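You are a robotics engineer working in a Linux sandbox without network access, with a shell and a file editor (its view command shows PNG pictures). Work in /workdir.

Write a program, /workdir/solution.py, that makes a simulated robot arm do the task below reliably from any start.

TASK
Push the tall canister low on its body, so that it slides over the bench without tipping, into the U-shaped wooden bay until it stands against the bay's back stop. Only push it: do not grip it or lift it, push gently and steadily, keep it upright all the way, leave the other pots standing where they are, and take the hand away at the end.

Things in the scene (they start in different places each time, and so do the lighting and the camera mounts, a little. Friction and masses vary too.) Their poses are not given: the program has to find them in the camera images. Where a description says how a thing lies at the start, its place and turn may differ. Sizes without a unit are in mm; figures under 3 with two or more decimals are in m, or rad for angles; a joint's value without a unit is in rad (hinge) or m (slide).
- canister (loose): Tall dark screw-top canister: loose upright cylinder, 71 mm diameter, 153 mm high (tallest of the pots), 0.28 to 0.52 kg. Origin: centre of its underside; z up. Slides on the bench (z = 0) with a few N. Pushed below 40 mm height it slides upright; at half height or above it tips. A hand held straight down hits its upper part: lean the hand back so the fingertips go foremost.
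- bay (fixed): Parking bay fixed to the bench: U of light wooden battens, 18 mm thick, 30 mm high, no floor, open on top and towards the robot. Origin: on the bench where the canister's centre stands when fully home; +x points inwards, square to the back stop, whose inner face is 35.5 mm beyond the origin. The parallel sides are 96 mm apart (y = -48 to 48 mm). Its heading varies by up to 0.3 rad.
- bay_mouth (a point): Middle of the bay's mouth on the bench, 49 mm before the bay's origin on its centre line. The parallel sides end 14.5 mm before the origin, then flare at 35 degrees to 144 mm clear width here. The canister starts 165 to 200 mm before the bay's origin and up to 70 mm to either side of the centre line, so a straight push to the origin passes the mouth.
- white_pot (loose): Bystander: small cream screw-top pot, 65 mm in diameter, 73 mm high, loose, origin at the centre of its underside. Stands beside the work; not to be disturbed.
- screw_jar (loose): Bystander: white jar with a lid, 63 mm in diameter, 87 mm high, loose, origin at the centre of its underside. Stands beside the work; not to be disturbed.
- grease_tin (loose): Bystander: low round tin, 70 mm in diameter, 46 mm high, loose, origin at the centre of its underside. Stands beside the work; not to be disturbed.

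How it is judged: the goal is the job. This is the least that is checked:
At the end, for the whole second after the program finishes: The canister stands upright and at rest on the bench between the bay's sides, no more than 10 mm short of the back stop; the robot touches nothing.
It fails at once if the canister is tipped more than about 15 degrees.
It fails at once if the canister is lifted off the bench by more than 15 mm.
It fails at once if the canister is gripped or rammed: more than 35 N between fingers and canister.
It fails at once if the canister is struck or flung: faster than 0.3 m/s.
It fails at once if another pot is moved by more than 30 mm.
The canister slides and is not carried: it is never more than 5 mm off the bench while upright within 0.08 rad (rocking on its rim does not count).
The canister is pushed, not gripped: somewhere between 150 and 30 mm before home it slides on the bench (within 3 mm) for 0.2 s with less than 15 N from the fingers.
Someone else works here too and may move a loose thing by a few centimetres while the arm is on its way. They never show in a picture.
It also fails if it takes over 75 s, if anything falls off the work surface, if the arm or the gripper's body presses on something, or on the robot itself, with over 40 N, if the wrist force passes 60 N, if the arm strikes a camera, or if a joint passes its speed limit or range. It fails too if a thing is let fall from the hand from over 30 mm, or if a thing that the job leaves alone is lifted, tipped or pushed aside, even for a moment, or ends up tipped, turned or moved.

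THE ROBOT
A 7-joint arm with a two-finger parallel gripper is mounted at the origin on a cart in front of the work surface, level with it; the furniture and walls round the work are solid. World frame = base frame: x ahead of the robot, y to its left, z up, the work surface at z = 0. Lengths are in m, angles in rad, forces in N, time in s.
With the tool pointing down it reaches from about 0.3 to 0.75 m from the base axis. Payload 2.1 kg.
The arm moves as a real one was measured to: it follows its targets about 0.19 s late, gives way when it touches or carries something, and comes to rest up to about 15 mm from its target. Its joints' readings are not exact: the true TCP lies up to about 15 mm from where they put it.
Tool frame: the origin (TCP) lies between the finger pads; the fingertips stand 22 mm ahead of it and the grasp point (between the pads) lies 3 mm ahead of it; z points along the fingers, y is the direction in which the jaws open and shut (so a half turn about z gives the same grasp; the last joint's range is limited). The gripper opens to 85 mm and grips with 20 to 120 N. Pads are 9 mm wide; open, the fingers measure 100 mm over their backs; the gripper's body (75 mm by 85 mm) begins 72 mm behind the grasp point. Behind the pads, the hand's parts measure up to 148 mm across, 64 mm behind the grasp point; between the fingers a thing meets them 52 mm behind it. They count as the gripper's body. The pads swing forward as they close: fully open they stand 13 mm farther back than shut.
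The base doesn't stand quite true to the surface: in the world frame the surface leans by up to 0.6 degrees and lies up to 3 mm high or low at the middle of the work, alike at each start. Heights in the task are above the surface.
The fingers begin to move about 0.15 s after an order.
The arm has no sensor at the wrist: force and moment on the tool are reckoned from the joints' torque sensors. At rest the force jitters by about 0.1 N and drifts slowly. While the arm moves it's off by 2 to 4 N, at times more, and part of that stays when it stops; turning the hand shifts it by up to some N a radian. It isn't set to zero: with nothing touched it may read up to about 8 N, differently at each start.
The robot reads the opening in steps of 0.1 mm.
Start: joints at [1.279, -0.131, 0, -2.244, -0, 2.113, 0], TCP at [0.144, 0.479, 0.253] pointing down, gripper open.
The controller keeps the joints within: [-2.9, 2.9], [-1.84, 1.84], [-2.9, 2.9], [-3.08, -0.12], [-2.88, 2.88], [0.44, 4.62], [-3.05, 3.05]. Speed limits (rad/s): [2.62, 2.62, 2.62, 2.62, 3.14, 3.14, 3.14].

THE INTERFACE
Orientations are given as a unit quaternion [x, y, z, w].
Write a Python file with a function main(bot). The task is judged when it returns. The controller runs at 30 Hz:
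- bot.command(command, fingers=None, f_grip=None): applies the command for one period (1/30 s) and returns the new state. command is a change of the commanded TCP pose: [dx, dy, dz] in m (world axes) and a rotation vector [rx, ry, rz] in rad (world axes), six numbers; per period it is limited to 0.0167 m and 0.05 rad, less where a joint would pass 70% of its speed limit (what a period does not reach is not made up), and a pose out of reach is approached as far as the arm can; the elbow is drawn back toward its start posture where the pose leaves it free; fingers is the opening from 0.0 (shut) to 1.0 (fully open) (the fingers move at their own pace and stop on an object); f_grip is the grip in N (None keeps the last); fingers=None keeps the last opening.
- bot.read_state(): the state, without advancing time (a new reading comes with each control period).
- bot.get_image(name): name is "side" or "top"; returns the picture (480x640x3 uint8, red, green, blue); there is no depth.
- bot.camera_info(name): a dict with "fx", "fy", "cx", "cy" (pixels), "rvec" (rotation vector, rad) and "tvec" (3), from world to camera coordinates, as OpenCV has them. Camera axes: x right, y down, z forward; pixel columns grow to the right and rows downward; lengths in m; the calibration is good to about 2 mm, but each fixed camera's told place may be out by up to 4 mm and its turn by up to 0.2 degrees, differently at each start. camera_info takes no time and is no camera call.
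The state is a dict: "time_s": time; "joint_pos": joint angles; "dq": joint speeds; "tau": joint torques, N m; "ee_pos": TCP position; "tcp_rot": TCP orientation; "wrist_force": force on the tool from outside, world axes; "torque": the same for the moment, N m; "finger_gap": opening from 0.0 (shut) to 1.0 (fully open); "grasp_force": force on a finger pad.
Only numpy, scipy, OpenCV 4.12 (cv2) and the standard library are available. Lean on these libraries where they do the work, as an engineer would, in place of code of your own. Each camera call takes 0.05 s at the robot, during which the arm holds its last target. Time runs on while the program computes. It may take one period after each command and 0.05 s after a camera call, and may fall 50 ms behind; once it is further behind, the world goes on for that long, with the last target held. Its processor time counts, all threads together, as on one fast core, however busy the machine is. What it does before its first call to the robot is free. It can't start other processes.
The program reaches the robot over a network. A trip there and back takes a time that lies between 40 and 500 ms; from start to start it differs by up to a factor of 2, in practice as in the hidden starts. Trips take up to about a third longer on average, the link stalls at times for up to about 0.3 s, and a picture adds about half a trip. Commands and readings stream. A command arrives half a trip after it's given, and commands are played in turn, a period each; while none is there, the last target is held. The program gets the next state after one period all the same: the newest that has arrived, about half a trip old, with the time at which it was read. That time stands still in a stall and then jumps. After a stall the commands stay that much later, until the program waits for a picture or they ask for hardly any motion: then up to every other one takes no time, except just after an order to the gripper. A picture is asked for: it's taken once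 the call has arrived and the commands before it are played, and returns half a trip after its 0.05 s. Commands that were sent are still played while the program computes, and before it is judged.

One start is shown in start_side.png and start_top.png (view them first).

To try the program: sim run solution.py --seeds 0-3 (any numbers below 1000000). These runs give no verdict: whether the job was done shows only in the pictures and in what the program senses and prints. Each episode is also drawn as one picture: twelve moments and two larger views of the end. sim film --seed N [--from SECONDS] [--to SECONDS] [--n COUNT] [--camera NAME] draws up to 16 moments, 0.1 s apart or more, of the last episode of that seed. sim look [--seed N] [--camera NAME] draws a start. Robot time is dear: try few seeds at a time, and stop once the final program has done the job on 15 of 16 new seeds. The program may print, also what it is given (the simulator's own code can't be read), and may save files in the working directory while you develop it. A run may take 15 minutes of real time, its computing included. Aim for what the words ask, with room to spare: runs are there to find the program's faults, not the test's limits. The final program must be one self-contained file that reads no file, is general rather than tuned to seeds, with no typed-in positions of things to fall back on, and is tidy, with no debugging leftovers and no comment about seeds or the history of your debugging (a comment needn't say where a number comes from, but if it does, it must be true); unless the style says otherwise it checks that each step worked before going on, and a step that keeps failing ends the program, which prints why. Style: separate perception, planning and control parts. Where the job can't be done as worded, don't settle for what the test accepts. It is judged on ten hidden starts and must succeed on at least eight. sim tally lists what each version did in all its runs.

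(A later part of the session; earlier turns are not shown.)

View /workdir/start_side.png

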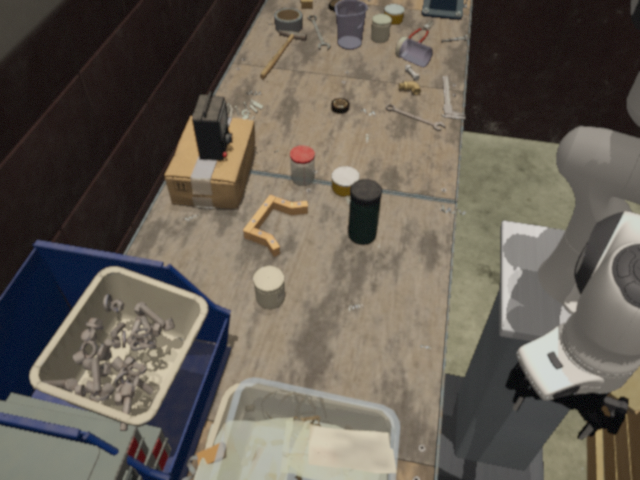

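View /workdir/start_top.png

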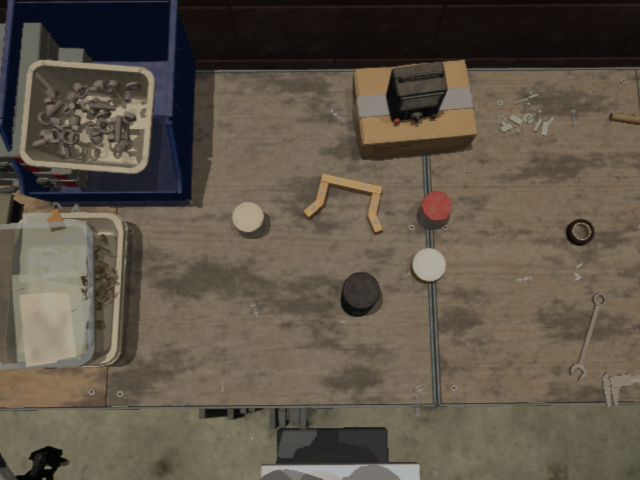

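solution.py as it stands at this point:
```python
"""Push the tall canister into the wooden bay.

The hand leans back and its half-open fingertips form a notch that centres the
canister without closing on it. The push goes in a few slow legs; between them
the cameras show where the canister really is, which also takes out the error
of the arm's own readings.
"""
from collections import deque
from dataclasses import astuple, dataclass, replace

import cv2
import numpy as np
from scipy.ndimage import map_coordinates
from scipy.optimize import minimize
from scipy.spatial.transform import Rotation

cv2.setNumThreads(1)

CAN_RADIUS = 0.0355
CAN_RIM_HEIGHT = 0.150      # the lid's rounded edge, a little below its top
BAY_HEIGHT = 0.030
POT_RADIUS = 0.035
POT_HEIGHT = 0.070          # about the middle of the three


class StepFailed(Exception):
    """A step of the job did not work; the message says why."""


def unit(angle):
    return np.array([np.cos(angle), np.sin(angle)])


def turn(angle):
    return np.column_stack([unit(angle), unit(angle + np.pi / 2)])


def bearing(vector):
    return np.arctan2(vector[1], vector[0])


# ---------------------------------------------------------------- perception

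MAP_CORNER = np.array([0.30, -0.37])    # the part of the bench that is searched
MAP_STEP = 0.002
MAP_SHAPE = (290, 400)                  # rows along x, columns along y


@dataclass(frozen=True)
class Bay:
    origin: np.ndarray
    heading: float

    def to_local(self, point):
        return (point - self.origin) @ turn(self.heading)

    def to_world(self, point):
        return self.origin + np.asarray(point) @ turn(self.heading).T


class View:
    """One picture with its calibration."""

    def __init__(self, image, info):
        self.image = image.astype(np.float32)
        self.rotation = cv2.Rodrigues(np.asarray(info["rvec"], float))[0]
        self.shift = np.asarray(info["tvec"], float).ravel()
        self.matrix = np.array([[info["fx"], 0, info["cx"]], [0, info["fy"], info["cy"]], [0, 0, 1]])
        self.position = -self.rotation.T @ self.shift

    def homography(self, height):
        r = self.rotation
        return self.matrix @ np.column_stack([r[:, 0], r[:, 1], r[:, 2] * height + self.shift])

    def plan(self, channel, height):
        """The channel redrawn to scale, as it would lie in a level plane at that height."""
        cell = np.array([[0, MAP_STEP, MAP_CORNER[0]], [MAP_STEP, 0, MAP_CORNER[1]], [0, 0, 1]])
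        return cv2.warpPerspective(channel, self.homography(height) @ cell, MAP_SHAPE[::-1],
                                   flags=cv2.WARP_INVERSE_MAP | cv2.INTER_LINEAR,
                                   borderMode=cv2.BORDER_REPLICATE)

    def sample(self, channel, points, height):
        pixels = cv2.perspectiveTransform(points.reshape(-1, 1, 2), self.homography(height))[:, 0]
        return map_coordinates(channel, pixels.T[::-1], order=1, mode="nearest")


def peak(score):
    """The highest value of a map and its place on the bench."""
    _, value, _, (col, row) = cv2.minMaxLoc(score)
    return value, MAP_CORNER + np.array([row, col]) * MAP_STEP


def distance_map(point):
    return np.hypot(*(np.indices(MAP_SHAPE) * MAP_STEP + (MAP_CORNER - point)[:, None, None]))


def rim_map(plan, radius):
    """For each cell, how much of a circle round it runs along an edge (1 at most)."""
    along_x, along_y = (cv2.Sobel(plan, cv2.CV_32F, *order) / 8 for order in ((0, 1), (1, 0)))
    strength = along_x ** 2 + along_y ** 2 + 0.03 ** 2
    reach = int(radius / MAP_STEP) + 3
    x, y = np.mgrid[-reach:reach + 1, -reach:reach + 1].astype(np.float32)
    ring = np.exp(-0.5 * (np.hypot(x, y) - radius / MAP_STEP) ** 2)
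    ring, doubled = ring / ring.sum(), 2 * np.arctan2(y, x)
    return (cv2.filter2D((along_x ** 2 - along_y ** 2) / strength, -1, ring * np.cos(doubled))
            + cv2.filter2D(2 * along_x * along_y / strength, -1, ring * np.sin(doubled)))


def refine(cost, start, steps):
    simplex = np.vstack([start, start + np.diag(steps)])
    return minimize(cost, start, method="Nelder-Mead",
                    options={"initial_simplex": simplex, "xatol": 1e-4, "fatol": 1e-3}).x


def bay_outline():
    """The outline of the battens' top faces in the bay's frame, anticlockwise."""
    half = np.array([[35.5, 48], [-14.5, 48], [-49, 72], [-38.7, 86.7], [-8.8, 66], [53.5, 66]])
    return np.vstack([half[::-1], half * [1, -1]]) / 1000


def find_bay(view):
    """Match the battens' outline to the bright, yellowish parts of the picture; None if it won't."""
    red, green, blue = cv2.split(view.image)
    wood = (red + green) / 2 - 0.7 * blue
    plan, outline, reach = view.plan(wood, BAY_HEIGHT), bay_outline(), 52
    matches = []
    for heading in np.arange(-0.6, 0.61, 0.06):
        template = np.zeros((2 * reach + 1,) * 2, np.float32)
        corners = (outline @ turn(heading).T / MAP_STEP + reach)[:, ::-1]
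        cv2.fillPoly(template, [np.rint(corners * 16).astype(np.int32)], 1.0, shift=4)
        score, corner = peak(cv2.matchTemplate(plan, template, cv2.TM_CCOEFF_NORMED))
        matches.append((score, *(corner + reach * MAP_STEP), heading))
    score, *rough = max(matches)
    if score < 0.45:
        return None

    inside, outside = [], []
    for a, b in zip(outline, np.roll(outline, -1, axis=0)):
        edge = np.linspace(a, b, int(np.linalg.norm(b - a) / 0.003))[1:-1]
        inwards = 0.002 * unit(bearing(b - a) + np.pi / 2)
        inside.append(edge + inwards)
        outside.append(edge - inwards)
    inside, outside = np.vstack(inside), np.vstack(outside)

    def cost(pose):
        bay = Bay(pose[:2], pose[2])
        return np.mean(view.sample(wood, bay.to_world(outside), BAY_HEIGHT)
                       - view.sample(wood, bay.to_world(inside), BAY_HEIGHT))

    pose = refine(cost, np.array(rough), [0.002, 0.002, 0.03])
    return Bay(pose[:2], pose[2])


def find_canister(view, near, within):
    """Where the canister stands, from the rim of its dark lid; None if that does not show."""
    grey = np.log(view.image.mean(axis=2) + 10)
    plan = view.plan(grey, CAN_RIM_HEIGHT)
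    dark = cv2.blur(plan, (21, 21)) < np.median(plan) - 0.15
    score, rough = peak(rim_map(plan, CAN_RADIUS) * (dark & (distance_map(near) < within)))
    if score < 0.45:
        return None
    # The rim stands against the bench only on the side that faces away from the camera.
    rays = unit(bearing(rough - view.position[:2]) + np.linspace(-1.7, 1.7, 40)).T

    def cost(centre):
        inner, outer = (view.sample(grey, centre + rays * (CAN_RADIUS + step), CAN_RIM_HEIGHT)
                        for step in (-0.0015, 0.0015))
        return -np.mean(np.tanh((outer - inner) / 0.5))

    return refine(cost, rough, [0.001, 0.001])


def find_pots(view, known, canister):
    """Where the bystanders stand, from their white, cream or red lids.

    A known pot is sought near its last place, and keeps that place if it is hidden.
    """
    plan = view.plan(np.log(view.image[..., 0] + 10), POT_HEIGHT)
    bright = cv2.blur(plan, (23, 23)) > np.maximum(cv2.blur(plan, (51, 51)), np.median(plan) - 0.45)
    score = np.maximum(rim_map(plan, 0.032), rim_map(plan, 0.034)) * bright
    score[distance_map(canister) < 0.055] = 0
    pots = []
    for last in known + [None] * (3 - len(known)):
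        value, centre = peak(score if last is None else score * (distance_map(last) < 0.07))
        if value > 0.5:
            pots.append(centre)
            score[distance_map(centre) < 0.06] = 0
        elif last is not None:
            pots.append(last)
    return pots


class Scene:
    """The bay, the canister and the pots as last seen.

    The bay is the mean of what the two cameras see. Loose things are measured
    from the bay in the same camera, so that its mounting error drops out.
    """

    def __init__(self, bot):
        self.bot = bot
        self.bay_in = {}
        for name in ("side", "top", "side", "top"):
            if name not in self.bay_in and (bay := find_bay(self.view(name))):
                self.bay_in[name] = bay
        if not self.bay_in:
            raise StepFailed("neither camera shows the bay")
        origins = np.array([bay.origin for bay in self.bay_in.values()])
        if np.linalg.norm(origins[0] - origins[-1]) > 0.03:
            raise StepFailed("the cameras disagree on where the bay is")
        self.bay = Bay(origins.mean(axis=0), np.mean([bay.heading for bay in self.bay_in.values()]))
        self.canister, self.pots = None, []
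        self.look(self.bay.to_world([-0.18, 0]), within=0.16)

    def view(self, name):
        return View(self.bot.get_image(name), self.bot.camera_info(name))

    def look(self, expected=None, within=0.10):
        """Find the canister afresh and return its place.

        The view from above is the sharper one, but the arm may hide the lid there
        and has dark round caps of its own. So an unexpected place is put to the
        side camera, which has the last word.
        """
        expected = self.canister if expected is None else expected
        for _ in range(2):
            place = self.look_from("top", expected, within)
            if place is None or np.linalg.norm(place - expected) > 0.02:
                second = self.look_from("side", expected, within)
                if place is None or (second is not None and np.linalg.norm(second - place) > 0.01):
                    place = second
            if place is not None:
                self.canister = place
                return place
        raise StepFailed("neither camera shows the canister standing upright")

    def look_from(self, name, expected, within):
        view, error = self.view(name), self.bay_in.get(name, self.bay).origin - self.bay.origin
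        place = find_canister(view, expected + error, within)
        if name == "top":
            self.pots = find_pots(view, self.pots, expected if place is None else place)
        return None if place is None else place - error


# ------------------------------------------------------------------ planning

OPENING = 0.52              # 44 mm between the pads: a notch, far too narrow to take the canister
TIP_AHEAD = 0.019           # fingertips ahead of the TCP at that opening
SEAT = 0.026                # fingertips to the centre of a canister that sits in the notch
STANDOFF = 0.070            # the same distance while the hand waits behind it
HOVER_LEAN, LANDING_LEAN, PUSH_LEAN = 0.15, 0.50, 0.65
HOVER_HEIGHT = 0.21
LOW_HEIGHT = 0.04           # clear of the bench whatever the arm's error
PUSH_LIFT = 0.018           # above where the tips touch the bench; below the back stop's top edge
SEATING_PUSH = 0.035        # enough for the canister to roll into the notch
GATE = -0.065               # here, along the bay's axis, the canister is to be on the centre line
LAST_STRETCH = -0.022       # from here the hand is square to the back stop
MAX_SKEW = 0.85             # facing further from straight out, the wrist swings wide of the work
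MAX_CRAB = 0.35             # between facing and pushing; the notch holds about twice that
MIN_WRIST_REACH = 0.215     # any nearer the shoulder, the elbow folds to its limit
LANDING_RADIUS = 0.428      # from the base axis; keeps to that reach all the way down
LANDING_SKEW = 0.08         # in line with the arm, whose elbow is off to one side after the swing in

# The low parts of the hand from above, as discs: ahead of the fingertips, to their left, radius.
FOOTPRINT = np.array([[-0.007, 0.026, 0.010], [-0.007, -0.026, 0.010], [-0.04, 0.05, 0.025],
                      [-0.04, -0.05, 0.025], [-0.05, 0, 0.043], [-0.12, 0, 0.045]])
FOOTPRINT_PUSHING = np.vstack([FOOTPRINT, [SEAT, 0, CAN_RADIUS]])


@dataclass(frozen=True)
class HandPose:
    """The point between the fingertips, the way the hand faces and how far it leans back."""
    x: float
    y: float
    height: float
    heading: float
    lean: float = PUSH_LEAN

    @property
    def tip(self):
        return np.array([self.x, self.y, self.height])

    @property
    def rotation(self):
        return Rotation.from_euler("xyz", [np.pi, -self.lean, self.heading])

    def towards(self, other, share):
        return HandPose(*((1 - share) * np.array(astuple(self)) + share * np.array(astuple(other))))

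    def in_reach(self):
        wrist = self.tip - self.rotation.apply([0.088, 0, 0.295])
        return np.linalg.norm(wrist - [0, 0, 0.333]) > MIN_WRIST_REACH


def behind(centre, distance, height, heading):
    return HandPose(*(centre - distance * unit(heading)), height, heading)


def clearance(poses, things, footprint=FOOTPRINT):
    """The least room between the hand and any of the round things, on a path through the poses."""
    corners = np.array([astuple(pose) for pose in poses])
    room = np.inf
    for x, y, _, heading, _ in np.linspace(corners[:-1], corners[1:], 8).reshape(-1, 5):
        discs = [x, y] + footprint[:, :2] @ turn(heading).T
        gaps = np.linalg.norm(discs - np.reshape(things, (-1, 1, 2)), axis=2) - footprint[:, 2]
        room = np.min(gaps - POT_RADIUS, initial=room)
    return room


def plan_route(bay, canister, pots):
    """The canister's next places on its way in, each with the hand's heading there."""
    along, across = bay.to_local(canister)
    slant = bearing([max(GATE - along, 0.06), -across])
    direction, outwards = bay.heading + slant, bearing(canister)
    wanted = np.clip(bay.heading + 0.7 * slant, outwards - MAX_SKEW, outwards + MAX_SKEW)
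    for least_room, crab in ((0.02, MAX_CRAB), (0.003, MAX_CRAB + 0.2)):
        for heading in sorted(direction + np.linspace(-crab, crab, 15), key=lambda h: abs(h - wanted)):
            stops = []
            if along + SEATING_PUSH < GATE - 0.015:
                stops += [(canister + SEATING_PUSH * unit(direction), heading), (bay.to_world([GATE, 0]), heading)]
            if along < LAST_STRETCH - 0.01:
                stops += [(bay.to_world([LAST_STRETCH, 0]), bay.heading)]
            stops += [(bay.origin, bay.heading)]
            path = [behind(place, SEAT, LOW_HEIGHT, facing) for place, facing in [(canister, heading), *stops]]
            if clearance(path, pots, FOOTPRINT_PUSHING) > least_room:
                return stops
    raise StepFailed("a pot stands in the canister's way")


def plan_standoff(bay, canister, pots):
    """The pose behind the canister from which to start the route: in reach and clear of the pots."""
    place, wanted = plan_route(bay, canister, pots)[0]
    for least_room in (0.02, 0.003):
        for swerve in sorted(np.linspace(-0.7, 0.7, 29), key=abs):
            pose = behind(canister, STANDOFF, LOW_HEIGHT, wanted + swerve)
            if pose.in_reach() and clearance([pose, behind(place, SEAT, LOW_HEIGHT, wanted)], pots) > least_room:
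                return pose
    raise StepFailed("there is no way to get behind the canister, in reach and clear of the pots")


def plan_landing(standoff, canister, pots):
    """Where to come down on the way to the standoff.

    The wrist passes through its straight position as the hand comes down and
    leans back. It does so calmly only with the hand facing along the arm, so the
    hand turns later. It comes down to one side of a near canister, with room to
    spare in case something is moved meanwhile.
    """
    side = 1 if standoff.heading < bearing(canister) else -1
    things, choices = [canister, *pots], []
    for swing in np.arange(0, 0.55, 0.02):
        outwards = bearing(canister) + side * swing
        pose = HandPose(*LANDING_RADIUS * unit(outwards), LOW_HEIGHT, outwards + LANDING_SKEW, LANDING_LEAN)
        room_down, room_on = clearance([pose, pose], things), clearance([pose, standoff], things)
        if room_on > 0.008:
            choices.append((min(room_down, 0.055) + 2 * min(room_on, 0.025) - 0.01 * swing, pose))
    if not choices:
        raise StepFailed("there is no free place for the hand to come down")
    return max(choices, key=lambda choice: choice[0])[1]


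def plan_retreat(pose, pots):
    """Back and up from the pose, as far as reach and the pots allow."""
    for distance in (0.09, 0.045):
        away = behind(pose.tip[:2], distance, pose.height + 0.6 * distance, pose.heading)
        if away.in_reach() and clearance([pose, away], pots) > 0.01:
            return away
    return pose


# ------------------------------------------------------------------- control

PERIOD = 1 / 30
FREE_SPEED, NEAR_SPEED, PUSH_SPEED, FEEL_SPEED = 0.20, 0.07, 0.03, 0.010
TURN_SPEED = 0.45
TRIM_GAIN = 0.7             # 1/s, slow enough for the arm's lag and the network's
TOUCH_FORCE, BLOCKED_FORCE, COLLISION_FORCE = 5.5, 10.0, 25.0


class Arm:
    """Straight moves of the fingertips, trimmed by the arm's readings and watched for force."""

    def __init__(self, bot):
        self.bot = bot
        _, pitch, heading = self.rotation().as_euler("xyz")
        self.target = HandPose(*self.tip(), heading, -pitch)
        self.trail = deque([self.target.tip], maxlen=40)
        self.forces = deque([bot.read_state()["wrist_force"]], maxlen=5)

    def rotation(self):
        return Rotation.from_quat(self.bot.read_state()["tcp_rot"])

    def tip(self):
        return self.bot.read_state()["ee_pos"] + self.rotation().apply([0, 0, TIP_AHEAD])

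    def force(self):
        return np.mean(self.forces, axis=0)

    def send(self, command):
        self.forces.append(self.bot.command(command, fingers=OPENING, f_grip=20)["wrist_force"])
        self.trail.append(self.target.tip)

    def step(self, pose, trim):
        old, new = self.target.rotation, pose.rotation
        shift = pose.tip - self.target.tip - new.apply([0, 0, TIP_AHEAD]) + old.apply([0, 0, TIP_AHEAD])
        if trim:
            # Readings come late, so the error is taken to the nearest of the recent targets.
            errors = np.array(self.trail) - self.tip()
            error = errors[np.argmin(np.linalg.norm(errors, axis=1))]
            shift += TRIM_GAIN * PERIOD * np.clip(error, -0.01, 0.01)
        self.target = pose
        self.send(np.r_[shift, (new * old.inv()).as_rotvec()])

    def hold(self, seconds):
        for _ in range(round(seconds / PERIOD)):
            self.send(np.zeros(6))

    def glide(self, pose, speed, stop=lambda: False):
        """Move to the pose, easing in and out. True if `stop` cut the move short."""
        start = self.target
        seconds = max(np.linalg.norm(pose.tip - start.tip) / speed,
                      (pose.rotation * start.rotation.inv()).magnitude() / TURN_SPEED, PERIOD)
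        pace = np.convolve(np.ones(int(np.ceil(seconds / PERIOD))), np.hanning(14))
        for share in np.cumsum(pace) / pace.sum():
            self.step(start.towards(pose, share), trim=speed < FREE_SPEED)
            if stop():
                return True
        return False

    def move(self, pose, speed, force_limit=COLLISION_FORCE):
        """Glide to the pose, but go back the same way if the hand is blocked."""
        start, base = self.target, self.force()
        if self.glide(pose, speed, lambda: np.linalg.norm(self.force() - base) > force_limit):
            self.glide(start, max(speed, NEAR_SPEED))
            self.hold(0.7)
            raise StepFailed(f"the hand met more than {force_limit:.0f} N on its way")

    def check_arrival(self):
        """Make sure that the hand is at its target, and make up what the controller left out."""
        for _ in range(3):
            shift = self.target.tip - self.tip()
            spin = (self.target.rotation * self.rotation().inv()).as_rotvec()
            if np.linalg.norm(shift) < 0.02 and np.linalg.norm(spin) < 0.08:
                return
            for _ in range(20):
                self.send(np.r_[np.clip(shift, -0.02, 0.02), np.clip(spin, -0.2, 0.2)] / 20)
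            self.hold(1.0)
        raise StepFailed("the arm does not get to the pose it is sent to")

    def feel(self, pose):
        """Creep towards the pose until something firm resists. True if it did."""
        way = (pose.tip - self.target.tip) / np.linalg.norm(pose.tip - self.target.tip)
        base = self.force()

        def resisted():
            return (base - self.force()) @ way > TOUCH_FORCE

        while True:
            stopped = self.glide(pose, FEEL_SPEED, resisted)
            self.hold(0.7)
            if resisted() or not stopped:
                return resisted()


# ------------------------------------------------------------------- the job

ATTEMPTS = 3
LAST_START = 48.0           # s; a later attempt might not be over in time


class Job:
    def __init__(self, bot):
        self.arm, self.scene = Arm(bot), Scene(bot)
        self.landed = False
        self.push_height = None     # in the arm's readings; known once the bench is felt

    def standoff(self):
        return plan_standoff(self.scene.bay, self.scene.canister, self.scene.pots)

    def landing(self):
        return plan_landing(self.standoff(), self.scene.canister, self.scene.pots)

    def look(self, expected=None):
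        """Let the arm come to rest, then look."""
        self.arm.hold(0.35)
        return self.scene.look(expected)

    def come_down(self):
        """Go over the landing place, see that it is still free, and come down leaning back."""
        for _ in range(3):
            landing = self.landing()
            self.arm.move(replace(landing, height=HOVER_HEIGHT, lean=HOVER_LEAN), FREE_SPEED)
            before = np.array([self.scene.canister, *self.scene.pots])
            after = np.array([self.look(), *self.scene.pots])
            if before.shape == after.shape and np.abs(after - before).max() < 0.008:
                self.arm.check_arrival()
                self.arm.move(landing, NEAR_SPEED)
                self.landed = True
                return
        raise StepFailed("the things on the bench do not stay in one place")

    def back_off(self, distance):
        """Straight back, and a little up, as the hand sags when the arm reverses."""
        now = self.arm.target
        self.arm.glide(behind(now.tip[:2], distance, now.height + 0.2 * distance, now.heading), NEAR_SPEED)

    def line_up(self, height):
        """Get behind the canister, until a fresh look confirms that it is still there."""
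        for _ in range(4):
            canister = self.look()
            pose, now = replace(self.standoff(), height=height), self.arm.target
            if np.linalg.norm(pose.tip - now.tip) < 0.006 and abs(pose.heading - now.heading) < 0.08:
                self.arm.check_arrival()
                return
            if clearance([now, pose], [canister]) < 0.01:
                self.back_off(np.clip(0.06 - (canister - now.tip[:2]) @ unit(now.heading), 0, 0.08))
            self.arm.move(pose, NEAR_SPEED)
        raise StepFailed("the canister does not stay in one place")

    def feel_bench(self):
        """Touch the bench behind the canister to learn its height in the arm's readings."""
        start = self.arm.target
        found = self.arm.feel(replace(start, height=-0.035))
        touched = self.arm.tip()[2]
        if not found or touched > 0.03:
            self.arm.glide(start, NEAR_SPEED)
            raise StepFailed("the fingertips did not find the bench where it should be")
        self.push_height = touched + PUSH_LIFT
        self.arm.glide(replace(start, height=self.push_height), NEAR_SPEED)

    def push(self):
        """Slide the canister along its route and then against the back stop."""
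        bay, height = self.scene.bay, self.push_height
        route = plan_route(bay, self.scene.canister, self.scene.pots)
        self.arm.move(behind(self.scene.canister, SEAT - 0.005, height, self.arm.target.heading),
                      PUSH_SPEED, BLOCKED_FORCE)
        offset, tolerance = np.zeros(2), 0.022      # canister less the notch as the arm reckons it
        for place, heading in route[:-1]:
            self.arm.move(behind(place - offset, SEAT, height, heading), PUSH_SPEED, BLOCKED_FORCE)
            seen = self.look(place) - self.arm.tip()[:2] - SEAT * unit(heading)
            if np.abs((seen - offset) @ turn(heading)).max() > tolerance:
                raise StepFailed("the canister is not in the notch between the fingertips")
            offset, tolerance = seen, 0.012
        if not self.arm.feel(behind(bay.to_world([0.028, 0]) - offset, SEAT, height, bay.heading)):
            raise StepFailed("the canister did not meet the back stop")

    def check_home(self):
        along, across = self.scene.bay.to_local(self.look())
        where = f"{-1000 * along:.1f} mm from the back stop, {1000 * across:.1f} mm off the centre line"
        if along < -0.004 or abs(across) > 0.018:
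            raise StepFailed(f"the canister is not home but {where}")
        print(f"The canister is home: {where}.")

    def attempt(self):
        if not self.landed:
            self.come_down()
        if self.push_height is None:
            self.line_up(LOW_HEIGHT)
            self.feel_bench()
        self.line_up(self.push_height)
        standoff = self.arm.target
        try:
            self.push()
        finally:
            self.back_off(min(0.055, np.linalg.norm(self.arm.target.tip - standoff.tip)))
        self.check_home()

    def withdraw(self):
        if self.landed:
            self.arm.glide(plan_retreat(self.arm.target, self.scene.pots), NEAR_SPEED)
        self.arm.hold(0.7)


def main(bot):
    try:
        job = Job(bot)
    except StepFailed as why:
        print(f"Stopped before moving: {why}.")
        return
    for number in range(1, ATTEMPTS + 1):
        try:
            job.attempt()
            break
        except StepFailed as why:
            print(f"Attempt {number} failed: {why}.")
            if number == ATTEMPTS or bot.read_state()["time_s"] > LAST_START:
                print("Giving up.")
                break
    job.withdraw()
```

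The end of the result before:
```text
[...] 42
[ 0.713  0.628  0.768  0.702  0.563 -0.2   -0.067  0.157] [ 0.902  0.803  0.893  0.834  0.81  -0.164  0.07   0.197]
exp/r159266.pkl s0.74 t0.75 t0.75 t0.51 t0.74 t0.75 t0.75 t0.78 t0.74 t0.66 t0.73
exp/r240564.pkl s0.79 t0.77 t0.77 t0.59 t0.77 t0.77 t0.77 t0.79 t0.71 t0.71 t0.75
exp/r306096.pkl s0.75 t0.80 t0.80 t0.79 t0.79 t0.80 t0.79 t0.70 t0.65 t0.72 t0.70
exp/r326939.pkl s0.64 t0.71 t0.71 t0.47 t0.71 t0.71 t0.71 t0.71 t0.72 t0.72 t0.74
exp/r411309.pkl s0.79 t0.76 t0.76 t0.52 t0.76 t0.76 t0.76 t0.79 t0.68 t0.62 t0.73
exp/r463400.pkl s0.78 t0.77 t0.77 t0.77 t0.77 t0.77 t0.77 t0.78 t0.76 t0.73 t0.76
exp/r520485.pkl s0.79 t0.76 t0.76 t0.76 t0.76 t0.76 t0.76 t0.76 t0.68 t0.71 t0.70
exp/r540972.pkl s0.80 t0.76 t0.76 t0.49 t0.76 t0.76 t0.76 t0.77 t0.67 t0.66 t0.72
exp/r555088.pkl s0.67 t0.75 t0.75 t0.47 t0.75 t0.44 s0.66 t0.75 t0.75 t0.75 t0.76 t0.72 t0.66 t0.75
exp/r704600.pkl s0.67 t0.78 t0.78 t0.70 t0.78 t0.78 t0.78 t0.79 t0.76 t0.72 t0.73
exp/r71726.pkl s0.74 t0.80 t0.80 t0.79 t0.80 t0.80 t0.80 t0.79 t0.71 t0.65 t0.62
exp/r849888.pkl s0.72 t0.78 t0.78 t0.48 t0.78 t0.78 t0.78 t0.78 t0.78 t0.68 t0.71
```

```bash
cd /workdir; cat solution.py dev_tail.py > dev.py; sim run dev.py --seeds 157,132,146,119,127,106 | cut -c1-170
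```

```text
seed 157: ran (42.75 s)
  peaks (forces smoothed over 0.04 s; joint_speed as a share of its limit): {'wrist_N': 13.43, 'joint_speed': 0.64}
  printed:
      t1.9 side can [-188.8   56.3] rel [-158. -341.] z233 pots 3 0 [ 1.3 -0.1 -0.  -2.2 -0.   2.1 -0. ] [0.425 0.228] -0.19
      t4.4 top can [-188.9   56.3] rel [  20. -155.] z207 pots 3 0 [ 1.  -0.4 -0.2 -2.6 -0.1  2.3 -0. ]
      t8.2 top can [-188.8   56.3] rel [  19. -152.] z38 pots 3 0 [ 1.3  0.1 -0.6 -3.  -0.4  3.6  0.2]
      t12.3 top can [-188.9   56.3] rel [71. -5.] z35 pots 3 0 [ 1.4  0.5 -0.2 -2.4  2.   3.7 -0.5]
      bench 8.3
      t19.3 top can [-188.9   56.3] rel [68. -1.] z18 pots 3 0 [ 1.2  0.5  0.  -2.4  1.8  3.8 -0.3]
      t23.7 top can [-156.7   43.5] rel [31.  0.] z27 pots 3 0 [ 1.   0.5 -0.  -2.4  1.7  3.8 -0.4]
      t28.3 top can [-77.3  -7.7] rel [ 22. -10.] z29 pots 3 0 [ 1.   0.5 -0.2 -2.4  1.5  3.6 -0.4]
      t31.4 top can [-21.9   0.3] rel [ 21. -10.] z28 pots 3 0 [ 1.   0.5 -0.4 -2.5  0.8  3.5  0.1]
      t38.5 side can [ 0.1 -2.9] rel [ 58. -16.] z30 pots 3 0 [ 1.2  0.6 -0.7 -2.6  0.5  3.5  0.4]
    The canister is home: -0.1 mm from the back stop, -2.9 mm off the centre line.
    717465 qmin [ 0.92 -0.42 -1.25 -3.   -0.36  2.11 -0.53] qmax [ 2.05  0.58  0.01 -2.25  2.01  3.81  0.39]
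seed 132: ran (40.39 s)
  peaks (forces smoothed over 0.04 s; joint_speed as a share of its limit): {'wrist_N': 11.7, 'joint_speed': 0.69}
  printed:
      t1.0 top can [-171.4   15.3] rel [-247. -357.] z233 pots 3 0 [ 1.3 -0.1  0.  -2.2 -0.   2.1 -0. ] [0.414 0.138] 0.23
      t3.5 top can [-171.4   15. ] rel [ -37. -170.] z207 pots 3 2 [ 0.9 -0.4 -0.2 -2.6 -0.1  2.3 -0. ]
      t7.1 top can [-171.4   15.2] rel [ -37. -165.] z38 pots 3 0 [ 1.2  0.1 -0.6 -3.  -0.3  3.6  0.2]
      t10.3 top can [-171.4   15.2] rel [ 72. -24.] z38 pots 3 0 [ 0.5  0.2  0.4 -3.1  0.8  3.9  0.1]
      bench 7.2
      t18.8 top can [-171.4   15.1] rel [65. -1.] z22 pots 3 0 [ 0.5  0.4  0.4 -3.   0.8  4.1  0.2]
      t23.1 top can [-141.7    4.5] rel [21. -6.] z25 pots 3 0 [ 0.3  0.4  0.2 -2.9  0.4  4.   0. ]
      t26.8 top can [-68.5  -1.2] rel [20. -6.] z28 pots 3 0 [ 0.5  0.4 -0.  -2.8  0.3  3.8  0. ]
      t29.4 top can [-23.7   2.8] rel [20. -4.] z28 pots 3 0 [ 0.4  0.4 -0.1 -2.7  0.1  3.8  0. ]
      t36.2 side can [ 0.4 -0.2] rel [55. -1.] z28 pots 3 0 [ 0.4  0.4 -0.1 -2.7  0.1  3.7  0. ]
    The canister is home: -0.4 mm from the back stop, -0.2 mm off the centre line.
    9270 qmin [ 0.3  -0.42 -0.62 -3.07 -0.35  2.11 -0.1 ] qmax [ 1.31  0.52  0.39 -2.25  0.9   4.16  0.2 ]
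seed 146: ran (43.28 s)
  peaks (forces smoothed over 0.04 s; joint_speed as a share of its limit): {'wrist_N': 14.84, 'joint_speed': 0.2}
  printed:
      t1.6 side can [-169.1  -48.1] rel [-436. -422.] z233 pots 3 0 [ 1.3 -0.1 -0.  -2.2  0.   2.1 -0. ] [ 0.423 -0.061] -0.1
      t6.9 top can [-169.1  -48.1] rel [-30. 207.] z208 pots 3 0 [-0.1 -0.5 -0.5 -2.7 -0.3  2.3  0.2]
      t10.6 top can [-169.1  -48.1] rel [-34. 206.] z38 pots 3 0 [-0.4  0.1 -0.3 -3.  -0.3  3.6  0.1]
      t14.3 top can [-169.1  -48.1] rel [74.  4.] z39 pots 3 0 [-0.5  0.3 -0.3 -3.1 -1.   3.9 -0.1]
      bench 6.9
      t21.5 top can [-169.1  -48.1] rel [63.  1.] z21 pots 3 0 [-0.5  0.4 -0.3 -3.  -0.9  4.  -0.2]
      t25.8 top can [-146.3  -32.6] rel [20.  3.] z24 pots 3 0 [-0.3  0.4 -0.1 -2.9 -0.6  4.  -0.1]
      t29.9 top can [-67.    0.3] rel [19.  3.] z28 pots 3 0 [-0.4  0.4  0.1 -2.8 -0.4  3.8 -0.1]
      t32.6 top can [-22.8  -1.6] rel [18. -2.] z26 pots 3 0 [-0.1  0.4  0.1 -2.7  0.1  3.8 -0.1]
      t39.8 side can [-0.3 -3. ] rel [49. -7.] z28 pots 3 0 [ 0.   0.4 -0.  -2.7  0.1  3.7  0. ]
    The canister is home: 0.3 mm from the back stop, -3.0 mm off the centre line.
    513318 qmin [-0.52 -1.09 -0.59 -3.07 -1.    1.97 -0.26] qmax [ 1.28  0.48  0.16 -2.25  0.12  4.09  0.25]
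seed 119: ran (43.18 s)
  peaks (forces smoothed over 0.04 s; joint_speed as a share of its limit): {'wrist_N': 14.74, 'joint_speed': 0.68}
  printed:
      t1.9 side can [-173.8  -67.4] rel [-294. -375.] z233 pots 3 0 [ 1.3 -0.1 -0.  -2.2  0.   2.1 -0. ] [0.418 0.089] -0.22
      t4.7 top can [-173.8  -67.4] rel [ -49. -172.] z207 pots 3 0 [ 0.8 -0.4 -0.2 -2.6 -0.1  2.3  0. ]
      t8.3 top can [-173.8  -67.5] rel [ -50. -169.] z38 pots 3 0 [ 1.1  0.1 -0.6 -3.  -0.3  3.6  0.2]
      t11.7 top can [-173.8  -67.5] rel [ 71. -17.] z38 pots 3 0 [ 0.5  0.2  0.3 -3.1  0.9  3.9  0.1]
      bench 6.7
      t20.4 top can [-173.8  -67.4] rel [64. -1.] z21 pots 3 0 [ 0.5  0.4  0.3 -3.   0.9  4.1  0.2]
      t24.7 top can [-146.4  -50.6] rel [22.  2.] z22 pots 3 0 [ 0.2  0.4  0.1 -3.   0.1  4.  -0. ]
      t29.2 top can [-68.1  -0.6] rel [21.  3.] z30 pots 3 0 [ 0.3  0.4  0.  -2.7  0.1  3.8 -0. ]
      t31.9 top can [-22.4  -2.3] rel [22. -1.] z25 pots 3 0 [ 0.9  0.5 -0.3 -2.5  0.8  3.6  0.1]
      t38.9 side can [ 0.1 -3.9] rel [56. -8.] z29 pots 3 0 [ 1.2  0.6 -0.7 -2.6  0.5  3.5  0.4]
    The canister is home: -0.1 mm from the back stop, -3.9 mm off the centre line.
    630932 qmin [ 0.16 -0.42 -1.16 -3.07 -0.34  2.11 -0.08] qmax [ 1.96  0.58  0.35 -2.25  0.98  4.14  0.37]
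seed 127: ran (43.47 s, 0.05 s of it while the program computed)
  peaks (forces smoothed over 0.04 s; joint_speed as a share of its limit): {'wrist_N': 16.75, 'joint_speed': 0.26}
  printed:
      t1.3 top can [-189.7   12.2] rel [-491. -437.] z233 pots 3 0 [ 1.3 -0.1  0.  -2.2 -0.   2.1  0. ] [ 0.421 -0.118] 0.24
      t6.7 top can [-189.7   12.1] rel [ -2. 162.] z208 pots 3 0 [-0.1 -0.5 -0.5 -2.7 -0.3  2.3  0.2]
      t10.4 top can [-189.7   12.1] rel [ -6. 161.] z38 pots 3 0 [-0.5  0.1 -0.3 -3.  -0.3  3.6  0.1]
      t13.5 top can [-189.7   12.2] rel [71.  2.] z39 pots 3 0 [-0.7  0.3 -0.3 -3.  -1.1  3.9 -0.1]
      bench 7.0
      t20.4 top can [-189.6   12.2] rel [63.  2.] z21 pots 3 0 [-0.6  0.4 -0.3 -3.  -1.   4.  -0.2]
      t24.8 top can [-156.1   15.1] rel [23.  4.] z25 pots 3 0 [-0.7  0.4  0.  -2.8 -0.9  3.8 -0.1]
      t29.2 top can [-65.2  -1.8] rel [22.  4.] z27 pots 3 0 [-0.9  0.5  0.4 -2.7 -0.6  3.6 -0.2]
      t31.9 top can [-22.7  -0.2] rel [22.  5.] z25 pots 3 0 [-0.9  0.5  0.5 -2.5 -0.5  3.5 -0.3]
      t39.2 side can [-0.3 -1. ] rel [54.  3.] z29 pots 3 0 [-1.1  0.5  0.6 -2.6 -0.4  3.5 -0.4]
    The canister is home: 0.3 mm from the back stop, -1.0 mm off the centre line.
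    470689 qmin [-1.85 -1.1  -0.6  -3.03 -1.08  1.96 -0.36] qmax [ 1.28  0.57  1.14 -2.25  0.    4.03  0.26]
seed 106: ran (45.66 s)
  peaks (forces smoothed over 0.04 s; joint_speed as a share of its limit): {'wrist_N': 14.17, 'joint_speed': 0.27}
  printed:
      t2.4 side can [-166.3  -51. ] rel [-484. -516.] z233 pots 3 0 [ 1.3 -0.1 -0.  -2.2  0.   2.1 -0. ] [ 0.498 -0.134] -0.02
      t7.6 top can [-166.3  -51. ] rel [96. 54.] z208 pots 3 2 [-0.  -0.5 -0.4 -2.7 -0.2  2.3  0.1]
      t11.5 top can [-166.4  -51. ] rel [92. 56.] z38 pots 3 2 [-0.1  0.1 -0.4 -3.  -0.3  3.6  0.1]
      t14.3 top can [-165.9  -51.4] rel [67.  4.] z42 pots 3 2 [-0.8  0.4 -0.1 -2.7 -1.3  3.8  0.2]
      bench 6.6
      t21.7 top can [-165.8  -51.2] rel [67. -1.] z21 pots 3 2 [-1.6  0.6  0.7 -2.8 -0.8  3.5 -0.5]
      t26.3 top can [-143.5  -30.8] rel [25.  6.] z27 pots 3 0 [-1.4  0.6  0.8 -2.7 -0.5  3.5 -0.6]
      t30.4 top can [-70.8  -3.1] rel [24.  5.] z23 pots 3 2 [-1.1  0.6  0.7 -2.5 -0.4  3.5 -0.5]
      t33.3 top can [-27.6  -2.4] rel [21.  2.] z16 pots 3 0 [-0.5  0.5  0.3 -2.4  0.   3.6 -0.3]
      t41.3 side can [ 1.  -4.9] rel [51. -5.] z29 pots 3 0 [-0.4  0.5  0.2 -2.5 -0.1  3.6 -0.1]
    The canister is home: -1.0 mm from the back stop, -4.9 mm off the centre line.
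    148108 qmin [-1.63 -0.85 -0.42 -3.   -1.29  2.11 -0.55] qmax [ 1.28  0.61  0.79 -2.25  0.04  3.79  0.19]
seed 106 drawn, picture: /workdir/pics/film_28_106.png
seed 119 drawn, picture: /workdir/pics/film_28_119.png
seed 127 drawn, picture: /workdir/pics/film_28_127.png
seed 132 drawn, picture: /workdir/pics/film_28_132.png
seed 146 drawn, picture: /workdir/pics/film_28_146.png
seed 157 drawn, picture: /workdir/pics/film_28_157.png
6 run
```

View /workdir/pics/film_28_157.png

```bash
cd /workdir; p=$(sim film --seed 119 --from 8 --to 38 --n 16 --camera top | grep -o '/workdir[^ ]*png'); cp $p o.png
```

View /workdir/o.png

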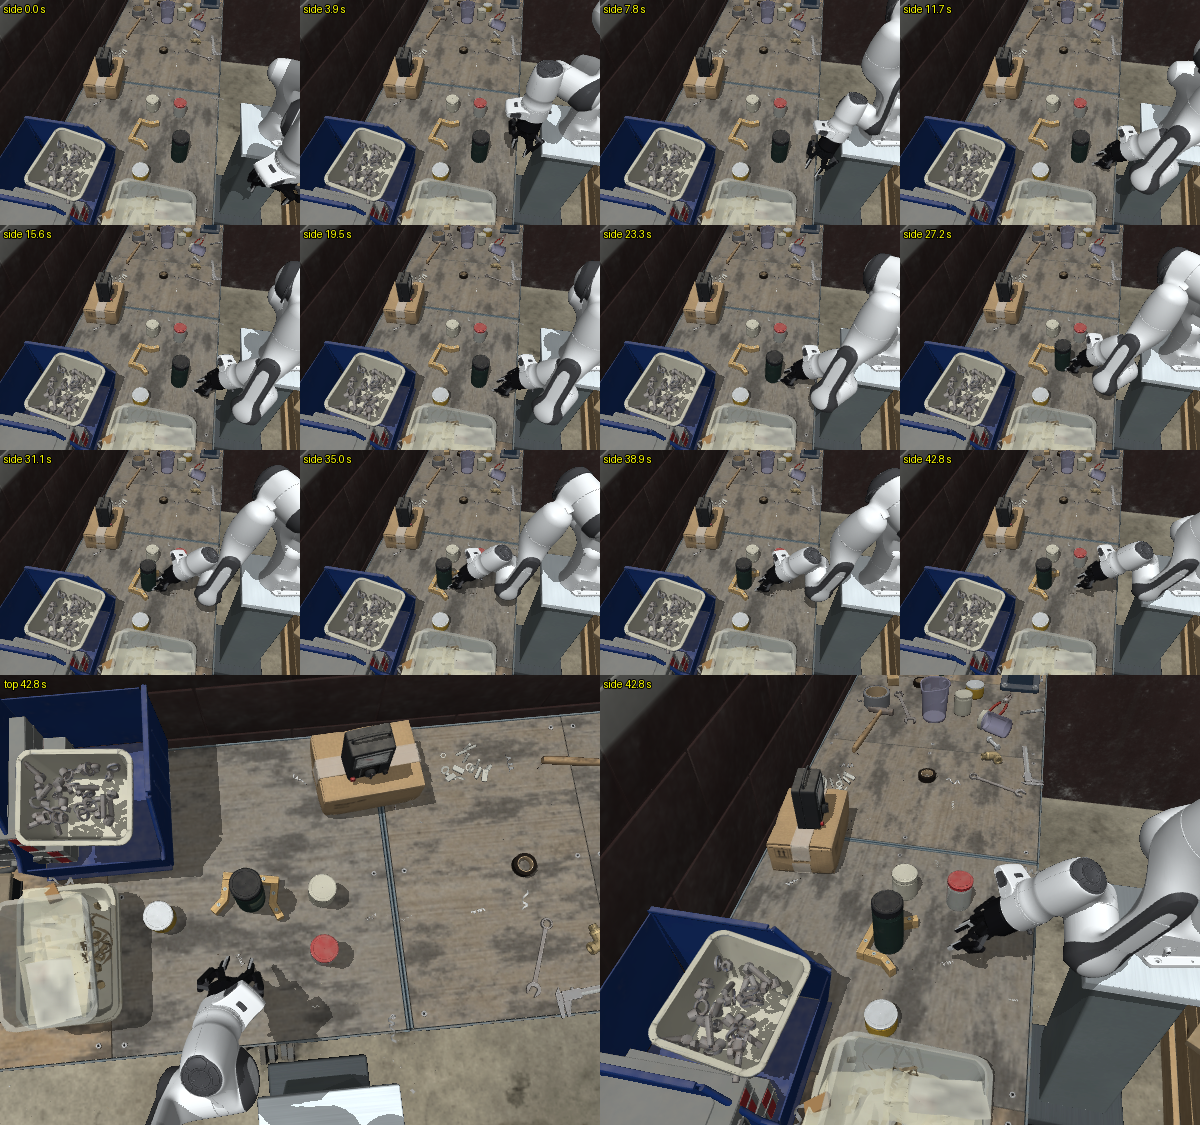

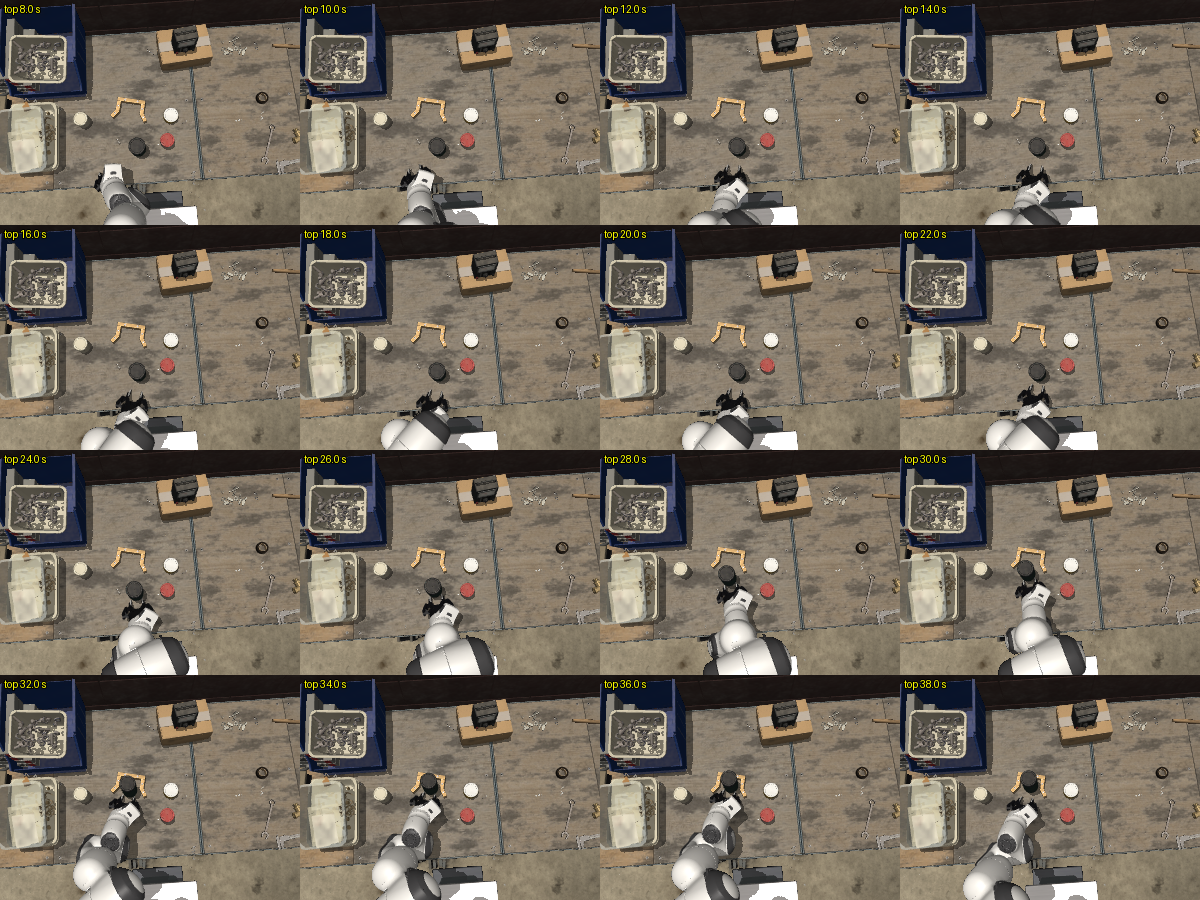

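```bash
cd /workdir; python3 - <<'E'
s=open('solution.py').read()
def rep(a,b):
    global s
    assert s.count(a)==1,a
    s=s.replace(a,b)
rep("MIN_WRIST_REACH = 0.215 ","MIN_WRIST_REACH = 0.222 ")
rep("# from the base axis; keeps to that reach all the way down","# from the base axis; the elbow stays off its limit all the way down")
rep("LANDING_SKEW = 0.08         # in line with the arm, whose elbow is off to one side after the swing in","ELBOW_DRIFT = 0.045         # how far the arm's plane turns from straight out, per radian swung in")
rep("def plan_landing(standoff, canister, pots):","def plan_landing(start, standoff, canister, pots):")
rep('"""Where to come down on the way to the standoff.','"""Where to come down on the way from the start pose to the standoff.')
rep('''        pose = HandPose(*LANDING_RADIUS * unit(outwards), LOW_HEIGHT, outwards + LANDING_SKEW, LANDING_LEAN)
''','''        heading = outwards + ELBOW_DRIFT * (bearing(start.tip) - outwards)
        pose = HandPose(*LANDING_RADIUS * unit(outwards), LOW_HEIGHT, heading, LANDING_LEAN)
''')
rep("plan_landing(self.standoff(),","plan_landing(self.start, self.standoff(),")
rep('''        self.landed = False
''','''        self.start, self.landed = self.arm.target, False
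''')
rep("offset, tolerance = seen, 0.012","offset, tolerance = seen, 0.016")
rep("self.scene.bay.to_local(self.look())","self.scene.bay.to_local(self.look(self.scene.bay.origin))")
open('solution.py','w').write(s)
E
OMP_NUM_THREADS=1 python3 offline.py 200
cat > inject.py <<'E'

_m2=main
def main(bot):
    tag=int(abs(bot.camera_info('top')['tvec'][0])*1e7)
    n,d={411309:(2,[.03,.025]),540972:(4,[.02,-.03]),463400:(5,[0,.035]),704600:(5,[.0,-.03])}[tag]
    real=Scene.look;cnt=[0]
    def look(self,e=None,within=.1):
        c=real(self,e,within);cnt[0]+=1
        if cnt[0]<=n:self.canister=c=c+np.array(d)
        return c
    Scene.look=look;_m2(bot)
E
cat solution.py dev_tail.py inject.py > dev.py; sim run dev.py --seeds 1-4 | cut -c1-150
```

```text
41 [0.54 0.23] -0.22 [-0.2   0.07] t 39 margin [0.07 0.88 0.71 1.91] v 0.51 e 0 0.21 0.08 
105 [0.5  0.25] -0.24 [-0.18  0.02] t 37 margin [0.07 0.91 0.73 2.01] v 0.45 e 0 0.21 0.09 
127 [ 0.4  -0.08] -0.12 [-0.19 -0.05] t 40 margin [0.03 1.72 0.58 2.5 ] v 0.68 e 0 0.15 0.44 
187 [0.4  0.02] 0.0 [-0.21  0.02] t 38 margin [0.03 1.72 0.51 2.5 ] v 0.7 e 13 0.15 0.39 
198 [0.53 0.22] -0.25 [-0.18  0.04] t 38 margin [0.07 0.9  0.73 2.  ] v 0.46 e 0 0.21 0.1 
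42
seed 1: ran (39.93 s)
  peaks (forces smoothed over 0.04 s; joint_speed as a share of its limit): {'wrist_N': 13.09, 'joint_speed': 0.25}
  printed:
      t1.2 top can [-153.9    4.7] rel [-292. -487.] z233 pots 3 0 [ 1.3 -0.1 -0.  -2.2  0.   2.1 -0. ] [0.526 0.058] 0.27
      t5.5 side can [-153.7    7.4] rel [108.  -2.] z208 pots 3 0 [ 0.4 -0.5 -0.3 -2.7 -0.2  2.3  0.1]
      t9.5 side can [-189.4  -11.4] rel [ 70. -24.] z38 pots 3 0 [ 0.3  0.1 -0.2 -3.  -0.2  3.6  0.1]
      t11.3 top can [-189.5  -11.5] rel [70.  2.] z38 pots 3 0 [ 0.1  0.3 -0.3 -3.  -0.6  3.9  0. ]
      bench 8.4
      t18.0 top can [-189.5  -11.5] rel [63.  2.] z22 pots 3 0 [ 0.   0.4 -0.3 -2.9 -0.5  4.  -0. ]
      t22.3 top can [-162.1   -3.9] rel [20.  4.] z28 pots 3 0 [-0.2  0.4  0.  -2.8 -0.4  3.8 -0. ]
      t26.8 top can [-67.4  -3.6] rel [20.  3.] z29 pots 3 0 [-0.2  0.5  0.2 -2.5 -0.3  3.6 -0.1]
      t29.5 top can [-24.3   2.8] rel [19.  3.] z26 pots 3 0 [-0.2  0.5  0.2 -2.4 -0.2  3.6 -0.1]
      t35.7 top can [-0.1 -0.3] rel [56.  5.] z26 pots 3 0 [-0.2  0.5  0.2 -2.4 -0.2  3.5 -0.1]
    The canister is home: 0.1 mm from the back stop, -0.3 mm off the centre line.
    411309 qmin [-0.35 -0.56 -0.33 -3.   -0.59  2.11 -0.1 ] qmax [ 1.28  0.57  0.29 -2.25  0.    4.05  0.09]
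seed 2: ran (43.08 s)
  peaks (forces smoothed over 0.04 s; joint_speed as a share of its limit): {'wrist_N': 15.89, 'joint_speed': 0.31}
  printed:
      t1.3 side can [-153.2    7. ] rel [-339. -500.] z233 pots 3 0 [ 1.3 -0.1 -0.  -2.2  0.   2.1  0. ] [0.525 0.01 ] -0.25
      t5.6 side can [-153.2    7.1] rel [104.  -5.] z208 pots 3 0 [ 0.3 -0.5 -0.3 -2.7 -0.2  2.3  0.1]
      t9.5 side can [-153.2    7. ] rel [99. -4.] z38 pots 3 0 [ 0.2  0.1 -0.3 -3.  -0.2  3.6  0.1]
      t12.0 side can [-153.2    7. ] rel [72. -3.] z37 pots 3 0 [ 0.6  0.3 -0.2 -2.9  0.7  3.7  0.1]
      bench 8.4
      t18.6 side can [-179.9   31.3] rel [34. 18.] z22 pots 3 0 [ 0.8  0.4 -0.4 -2.9  0.5  3.8  0.3]
      t21.0 top can [-179.9   31.3] rel [70.  1.] z31 pots 3 0 [ 1.   0.4 -0.4 -2.8  0.9  3.7  0.2]
      t25.3 top can [-151.1   21.1] rel [26. -3.] z27 pots 3 0 [ 1.   0.5 -0.6 -2.7  0.6  3.6  0.3]
      t29.3 top can [-68.5  -0.7] rel [25. -2.] z27 pots 3 0 [ 0.8  0.6 -0.6 -2.5  0.4  3.5  0.3]
      t31.9 top can [-25.3   0.4] rel [24. -0.] z20 pots 3 0 [ 0.4  0.6 -0.4 -2.4  0.1  3.5  0.3]
      t38.9 top can [0.1 2.8] rel [53.  1.] z33 pots 3 0 [ 0.4  0.5 -0.3 -2.5  0.2  3.5  0.2]
    The canister is home: -0.1 mm from the back stop, 2.8 mm off the centre line.
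    540972 qmin [ 0.18 -0.6  -0.58 -3.   -0.19  2.11 -0.09] qmax [ 1.28  0.56  0.   -2.25  0.91  3.81  0.35]
seed 3: ran (51.09 s, 0.05 s of it while the program computed)
  peaks (forces smoothed over 0.04 s; joint_speed as a share of its limit): {'wrist_N': 13.1, 'joint_speed': 0.27}
  printed:
      t1.2 top can [-195.3   25.6] rel [-403. -458.] z233 pots 3 0 [ 1.3 -0.1 -0.  -2.2 -0.   2.1  0. ] [ 0.466 -0.04 ] 0.05
      t6.5 side can [-195.3   25.6] rel [ 34. 145.] z208 pots 3 0 [-0.  -0.5 -0.4 -2.7 -0.2  2.3  0.1]
      t10.6 side can [-195.3   25.6] rel [ 31. 147.] z38 pots 3 0 [-0.1  0.1 -0.4 -3.  -0.3  3.6  0.1]
      t13.9 side can [-195.3   25.6] rel [73.  4.] z39 pots 3 0 [-0.2  0.3 -0.4 -3.  -0.8  3.9 -0. ]
      bench 7.9
      t21.0 side can [-195.3   25.6] rel [64.  2.] z22 pots 3 0 [-0.2  0.4 -0.3 -3.  -0.7  4.  -0.1]
      t25.8 side can [-162.3  -10.8] rel [ 30. -29.] z25 pots 3 0 [ 0.   0.4 -0.1 -2.9 -0.1  3.9  0. ]
    Attempt 1 failed: the canister is not in the notch between the fingertips.
      t27.8 top can [-162.3  -10.8] rel [ 81. -30.] z35 pots 3 0 [ 0.   0.3 -0.1 -3.  -0.   3.9  0. ]
      t29.7 top can [-162.2  -10.7] rel [68. -2.] z34 pots 3 0 [-0.3  0.3 -0.2 -2.9 -0.6  3.9 -0. ]
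      t34.1 top can [-135.4   -7.9] rel [21. -1.] z26 pots 3 0 [-0.5  0.4  0.1 -2.8 -0.4  3.8 -0.1]
      t37.6 top can [-69.2  -3.7] rel [21. -1.] z26 pots 3 0 [-0.5  0.5  0.2 -2.6 -0.3  3.7 -0.1]
      t40.2 top can [-26.    2.2] rel [21. -2.] z26 pots 3 0 [-0.4  0.5  0.2 -2.5 -0.2  3.6 -0.1]
      t46.9 top can [ 0.2 -0.3] rel [55. -2.] z28 pots 3 0 [-0.4  0.5  0.2 -2.5 -0.2  3.6 -0.1]
    The canister is home: -0.2 mm from the back stop, -0.3 mm off the centre line.
    463400 qmin [-0.55 -0.87 -0.44 -3.04 -0.8   2.1  -0.12] qmax [ 1.28  0.55  0.26 -2.25  0.    4.07  0.18]
seed 4: ran (48.89 s, 0.1 s of it while the program computed)
  peaks (forces smoothed over 0.04 s; joint_speed as a share of its limit): {'wrist_N': 16.37, 'joint_speed': 0.32}
  printed:
      t1.0 top can [-170.6  -46.4] rel [-351. -486.] z233 pots 3 0 [ 1.3 -0.1 -0.  -2.2  0.   2.1 -0. ] [0.508 0.002] -0.25
      t5.8 side can [-170.6  -46.4] rel [85. 86.] z208 pots 3 2 [ 0.1 -0.5 -0.3 -2.7 -0.2  2.3  0.1]
      t9.8 side can [-170.6  -46.4] rel [81. 88.] z38 pots 3 2 [ 0.1  0.1 -0.3 -3.  -0.2  3.6  0.1]
      t12.3 side can [-170.6  -46.4] rel [73.  6.] z38 pots 3 0 [ 0.1  0.3 -0.3 -3.  -0.3  3.9  0.1]
      bench 8.5
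      t19.4 side can [-170.6  -46.5] rel [63. -1.] z22 pots 3 0 [ 0.1  0.4 -0.3 -3.  -0.3  4.   0.1]
      t24.0 side can [-148.7   -4.5] rel [27. 28.] z28 pots 3 0 [ 0.   0.4 -0.1 -2.8 -0.1  3.8  0.1]
    Attempt 1 failed: the canister is not in the notch between the fingertips.
      t26.0 top can [-148.5   -4.4] rel [76. 30.] z35 pots 3 0 [-0.   0.3 -0.  -2.9 -0.1  3.8  0. ]
      t27.8 top can [-148.5   -4.4] rel [69.  2.] z34 pots 3 0 [ 0.4  0.3  0.  -2.9  0.5  3.8  0. ]
      t32.0 top can [-122.7   -7.8] rel [19. -5.] z27 pots 3 0 [ 0.5  0.4 -0.2 -2.7  0.4  3.7  0.1]
      t35.0 top can [-69.    2.1] rel [18. -5.] z27 pots 3 0 [ 0.5  0.5 -0.3 -2.5  0.3  3.6  0.1]
      t37.8 top can [-24.6  -1. ] rel [18. -5.] z26 pots 3 0 [ 0.5  0.6 -0.4 -2.4  0.3  3.5  0.2]
      t44.7 top can [0.4 1.6] rel [48. -3.] z30 pots 3 0 [ 0.6  0.6 -0.4 -2.4  0.2  3.5  0.3]
    The canister is home: -0.4 mm from the back stop, 1.6 mm off the centre line.
    704600 qmin [-0.02 -0.71 -0.78 -3.   -0.3   2.11 -0.  ] qmax [ 1.28  0.61  0.04 -2.25  0.58  4.06  0.27]
seed 1 drawn, picture: /workdir/pics/film_32_1.png
seed 2 drawn, picture: /workdir/pics/film_32_2.png
seed 3 drawn, picture: /workdir/pics/film_32_3.png
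seed 4 drawn, picture: /workdir/pics/film_32_4.png
4 run
```

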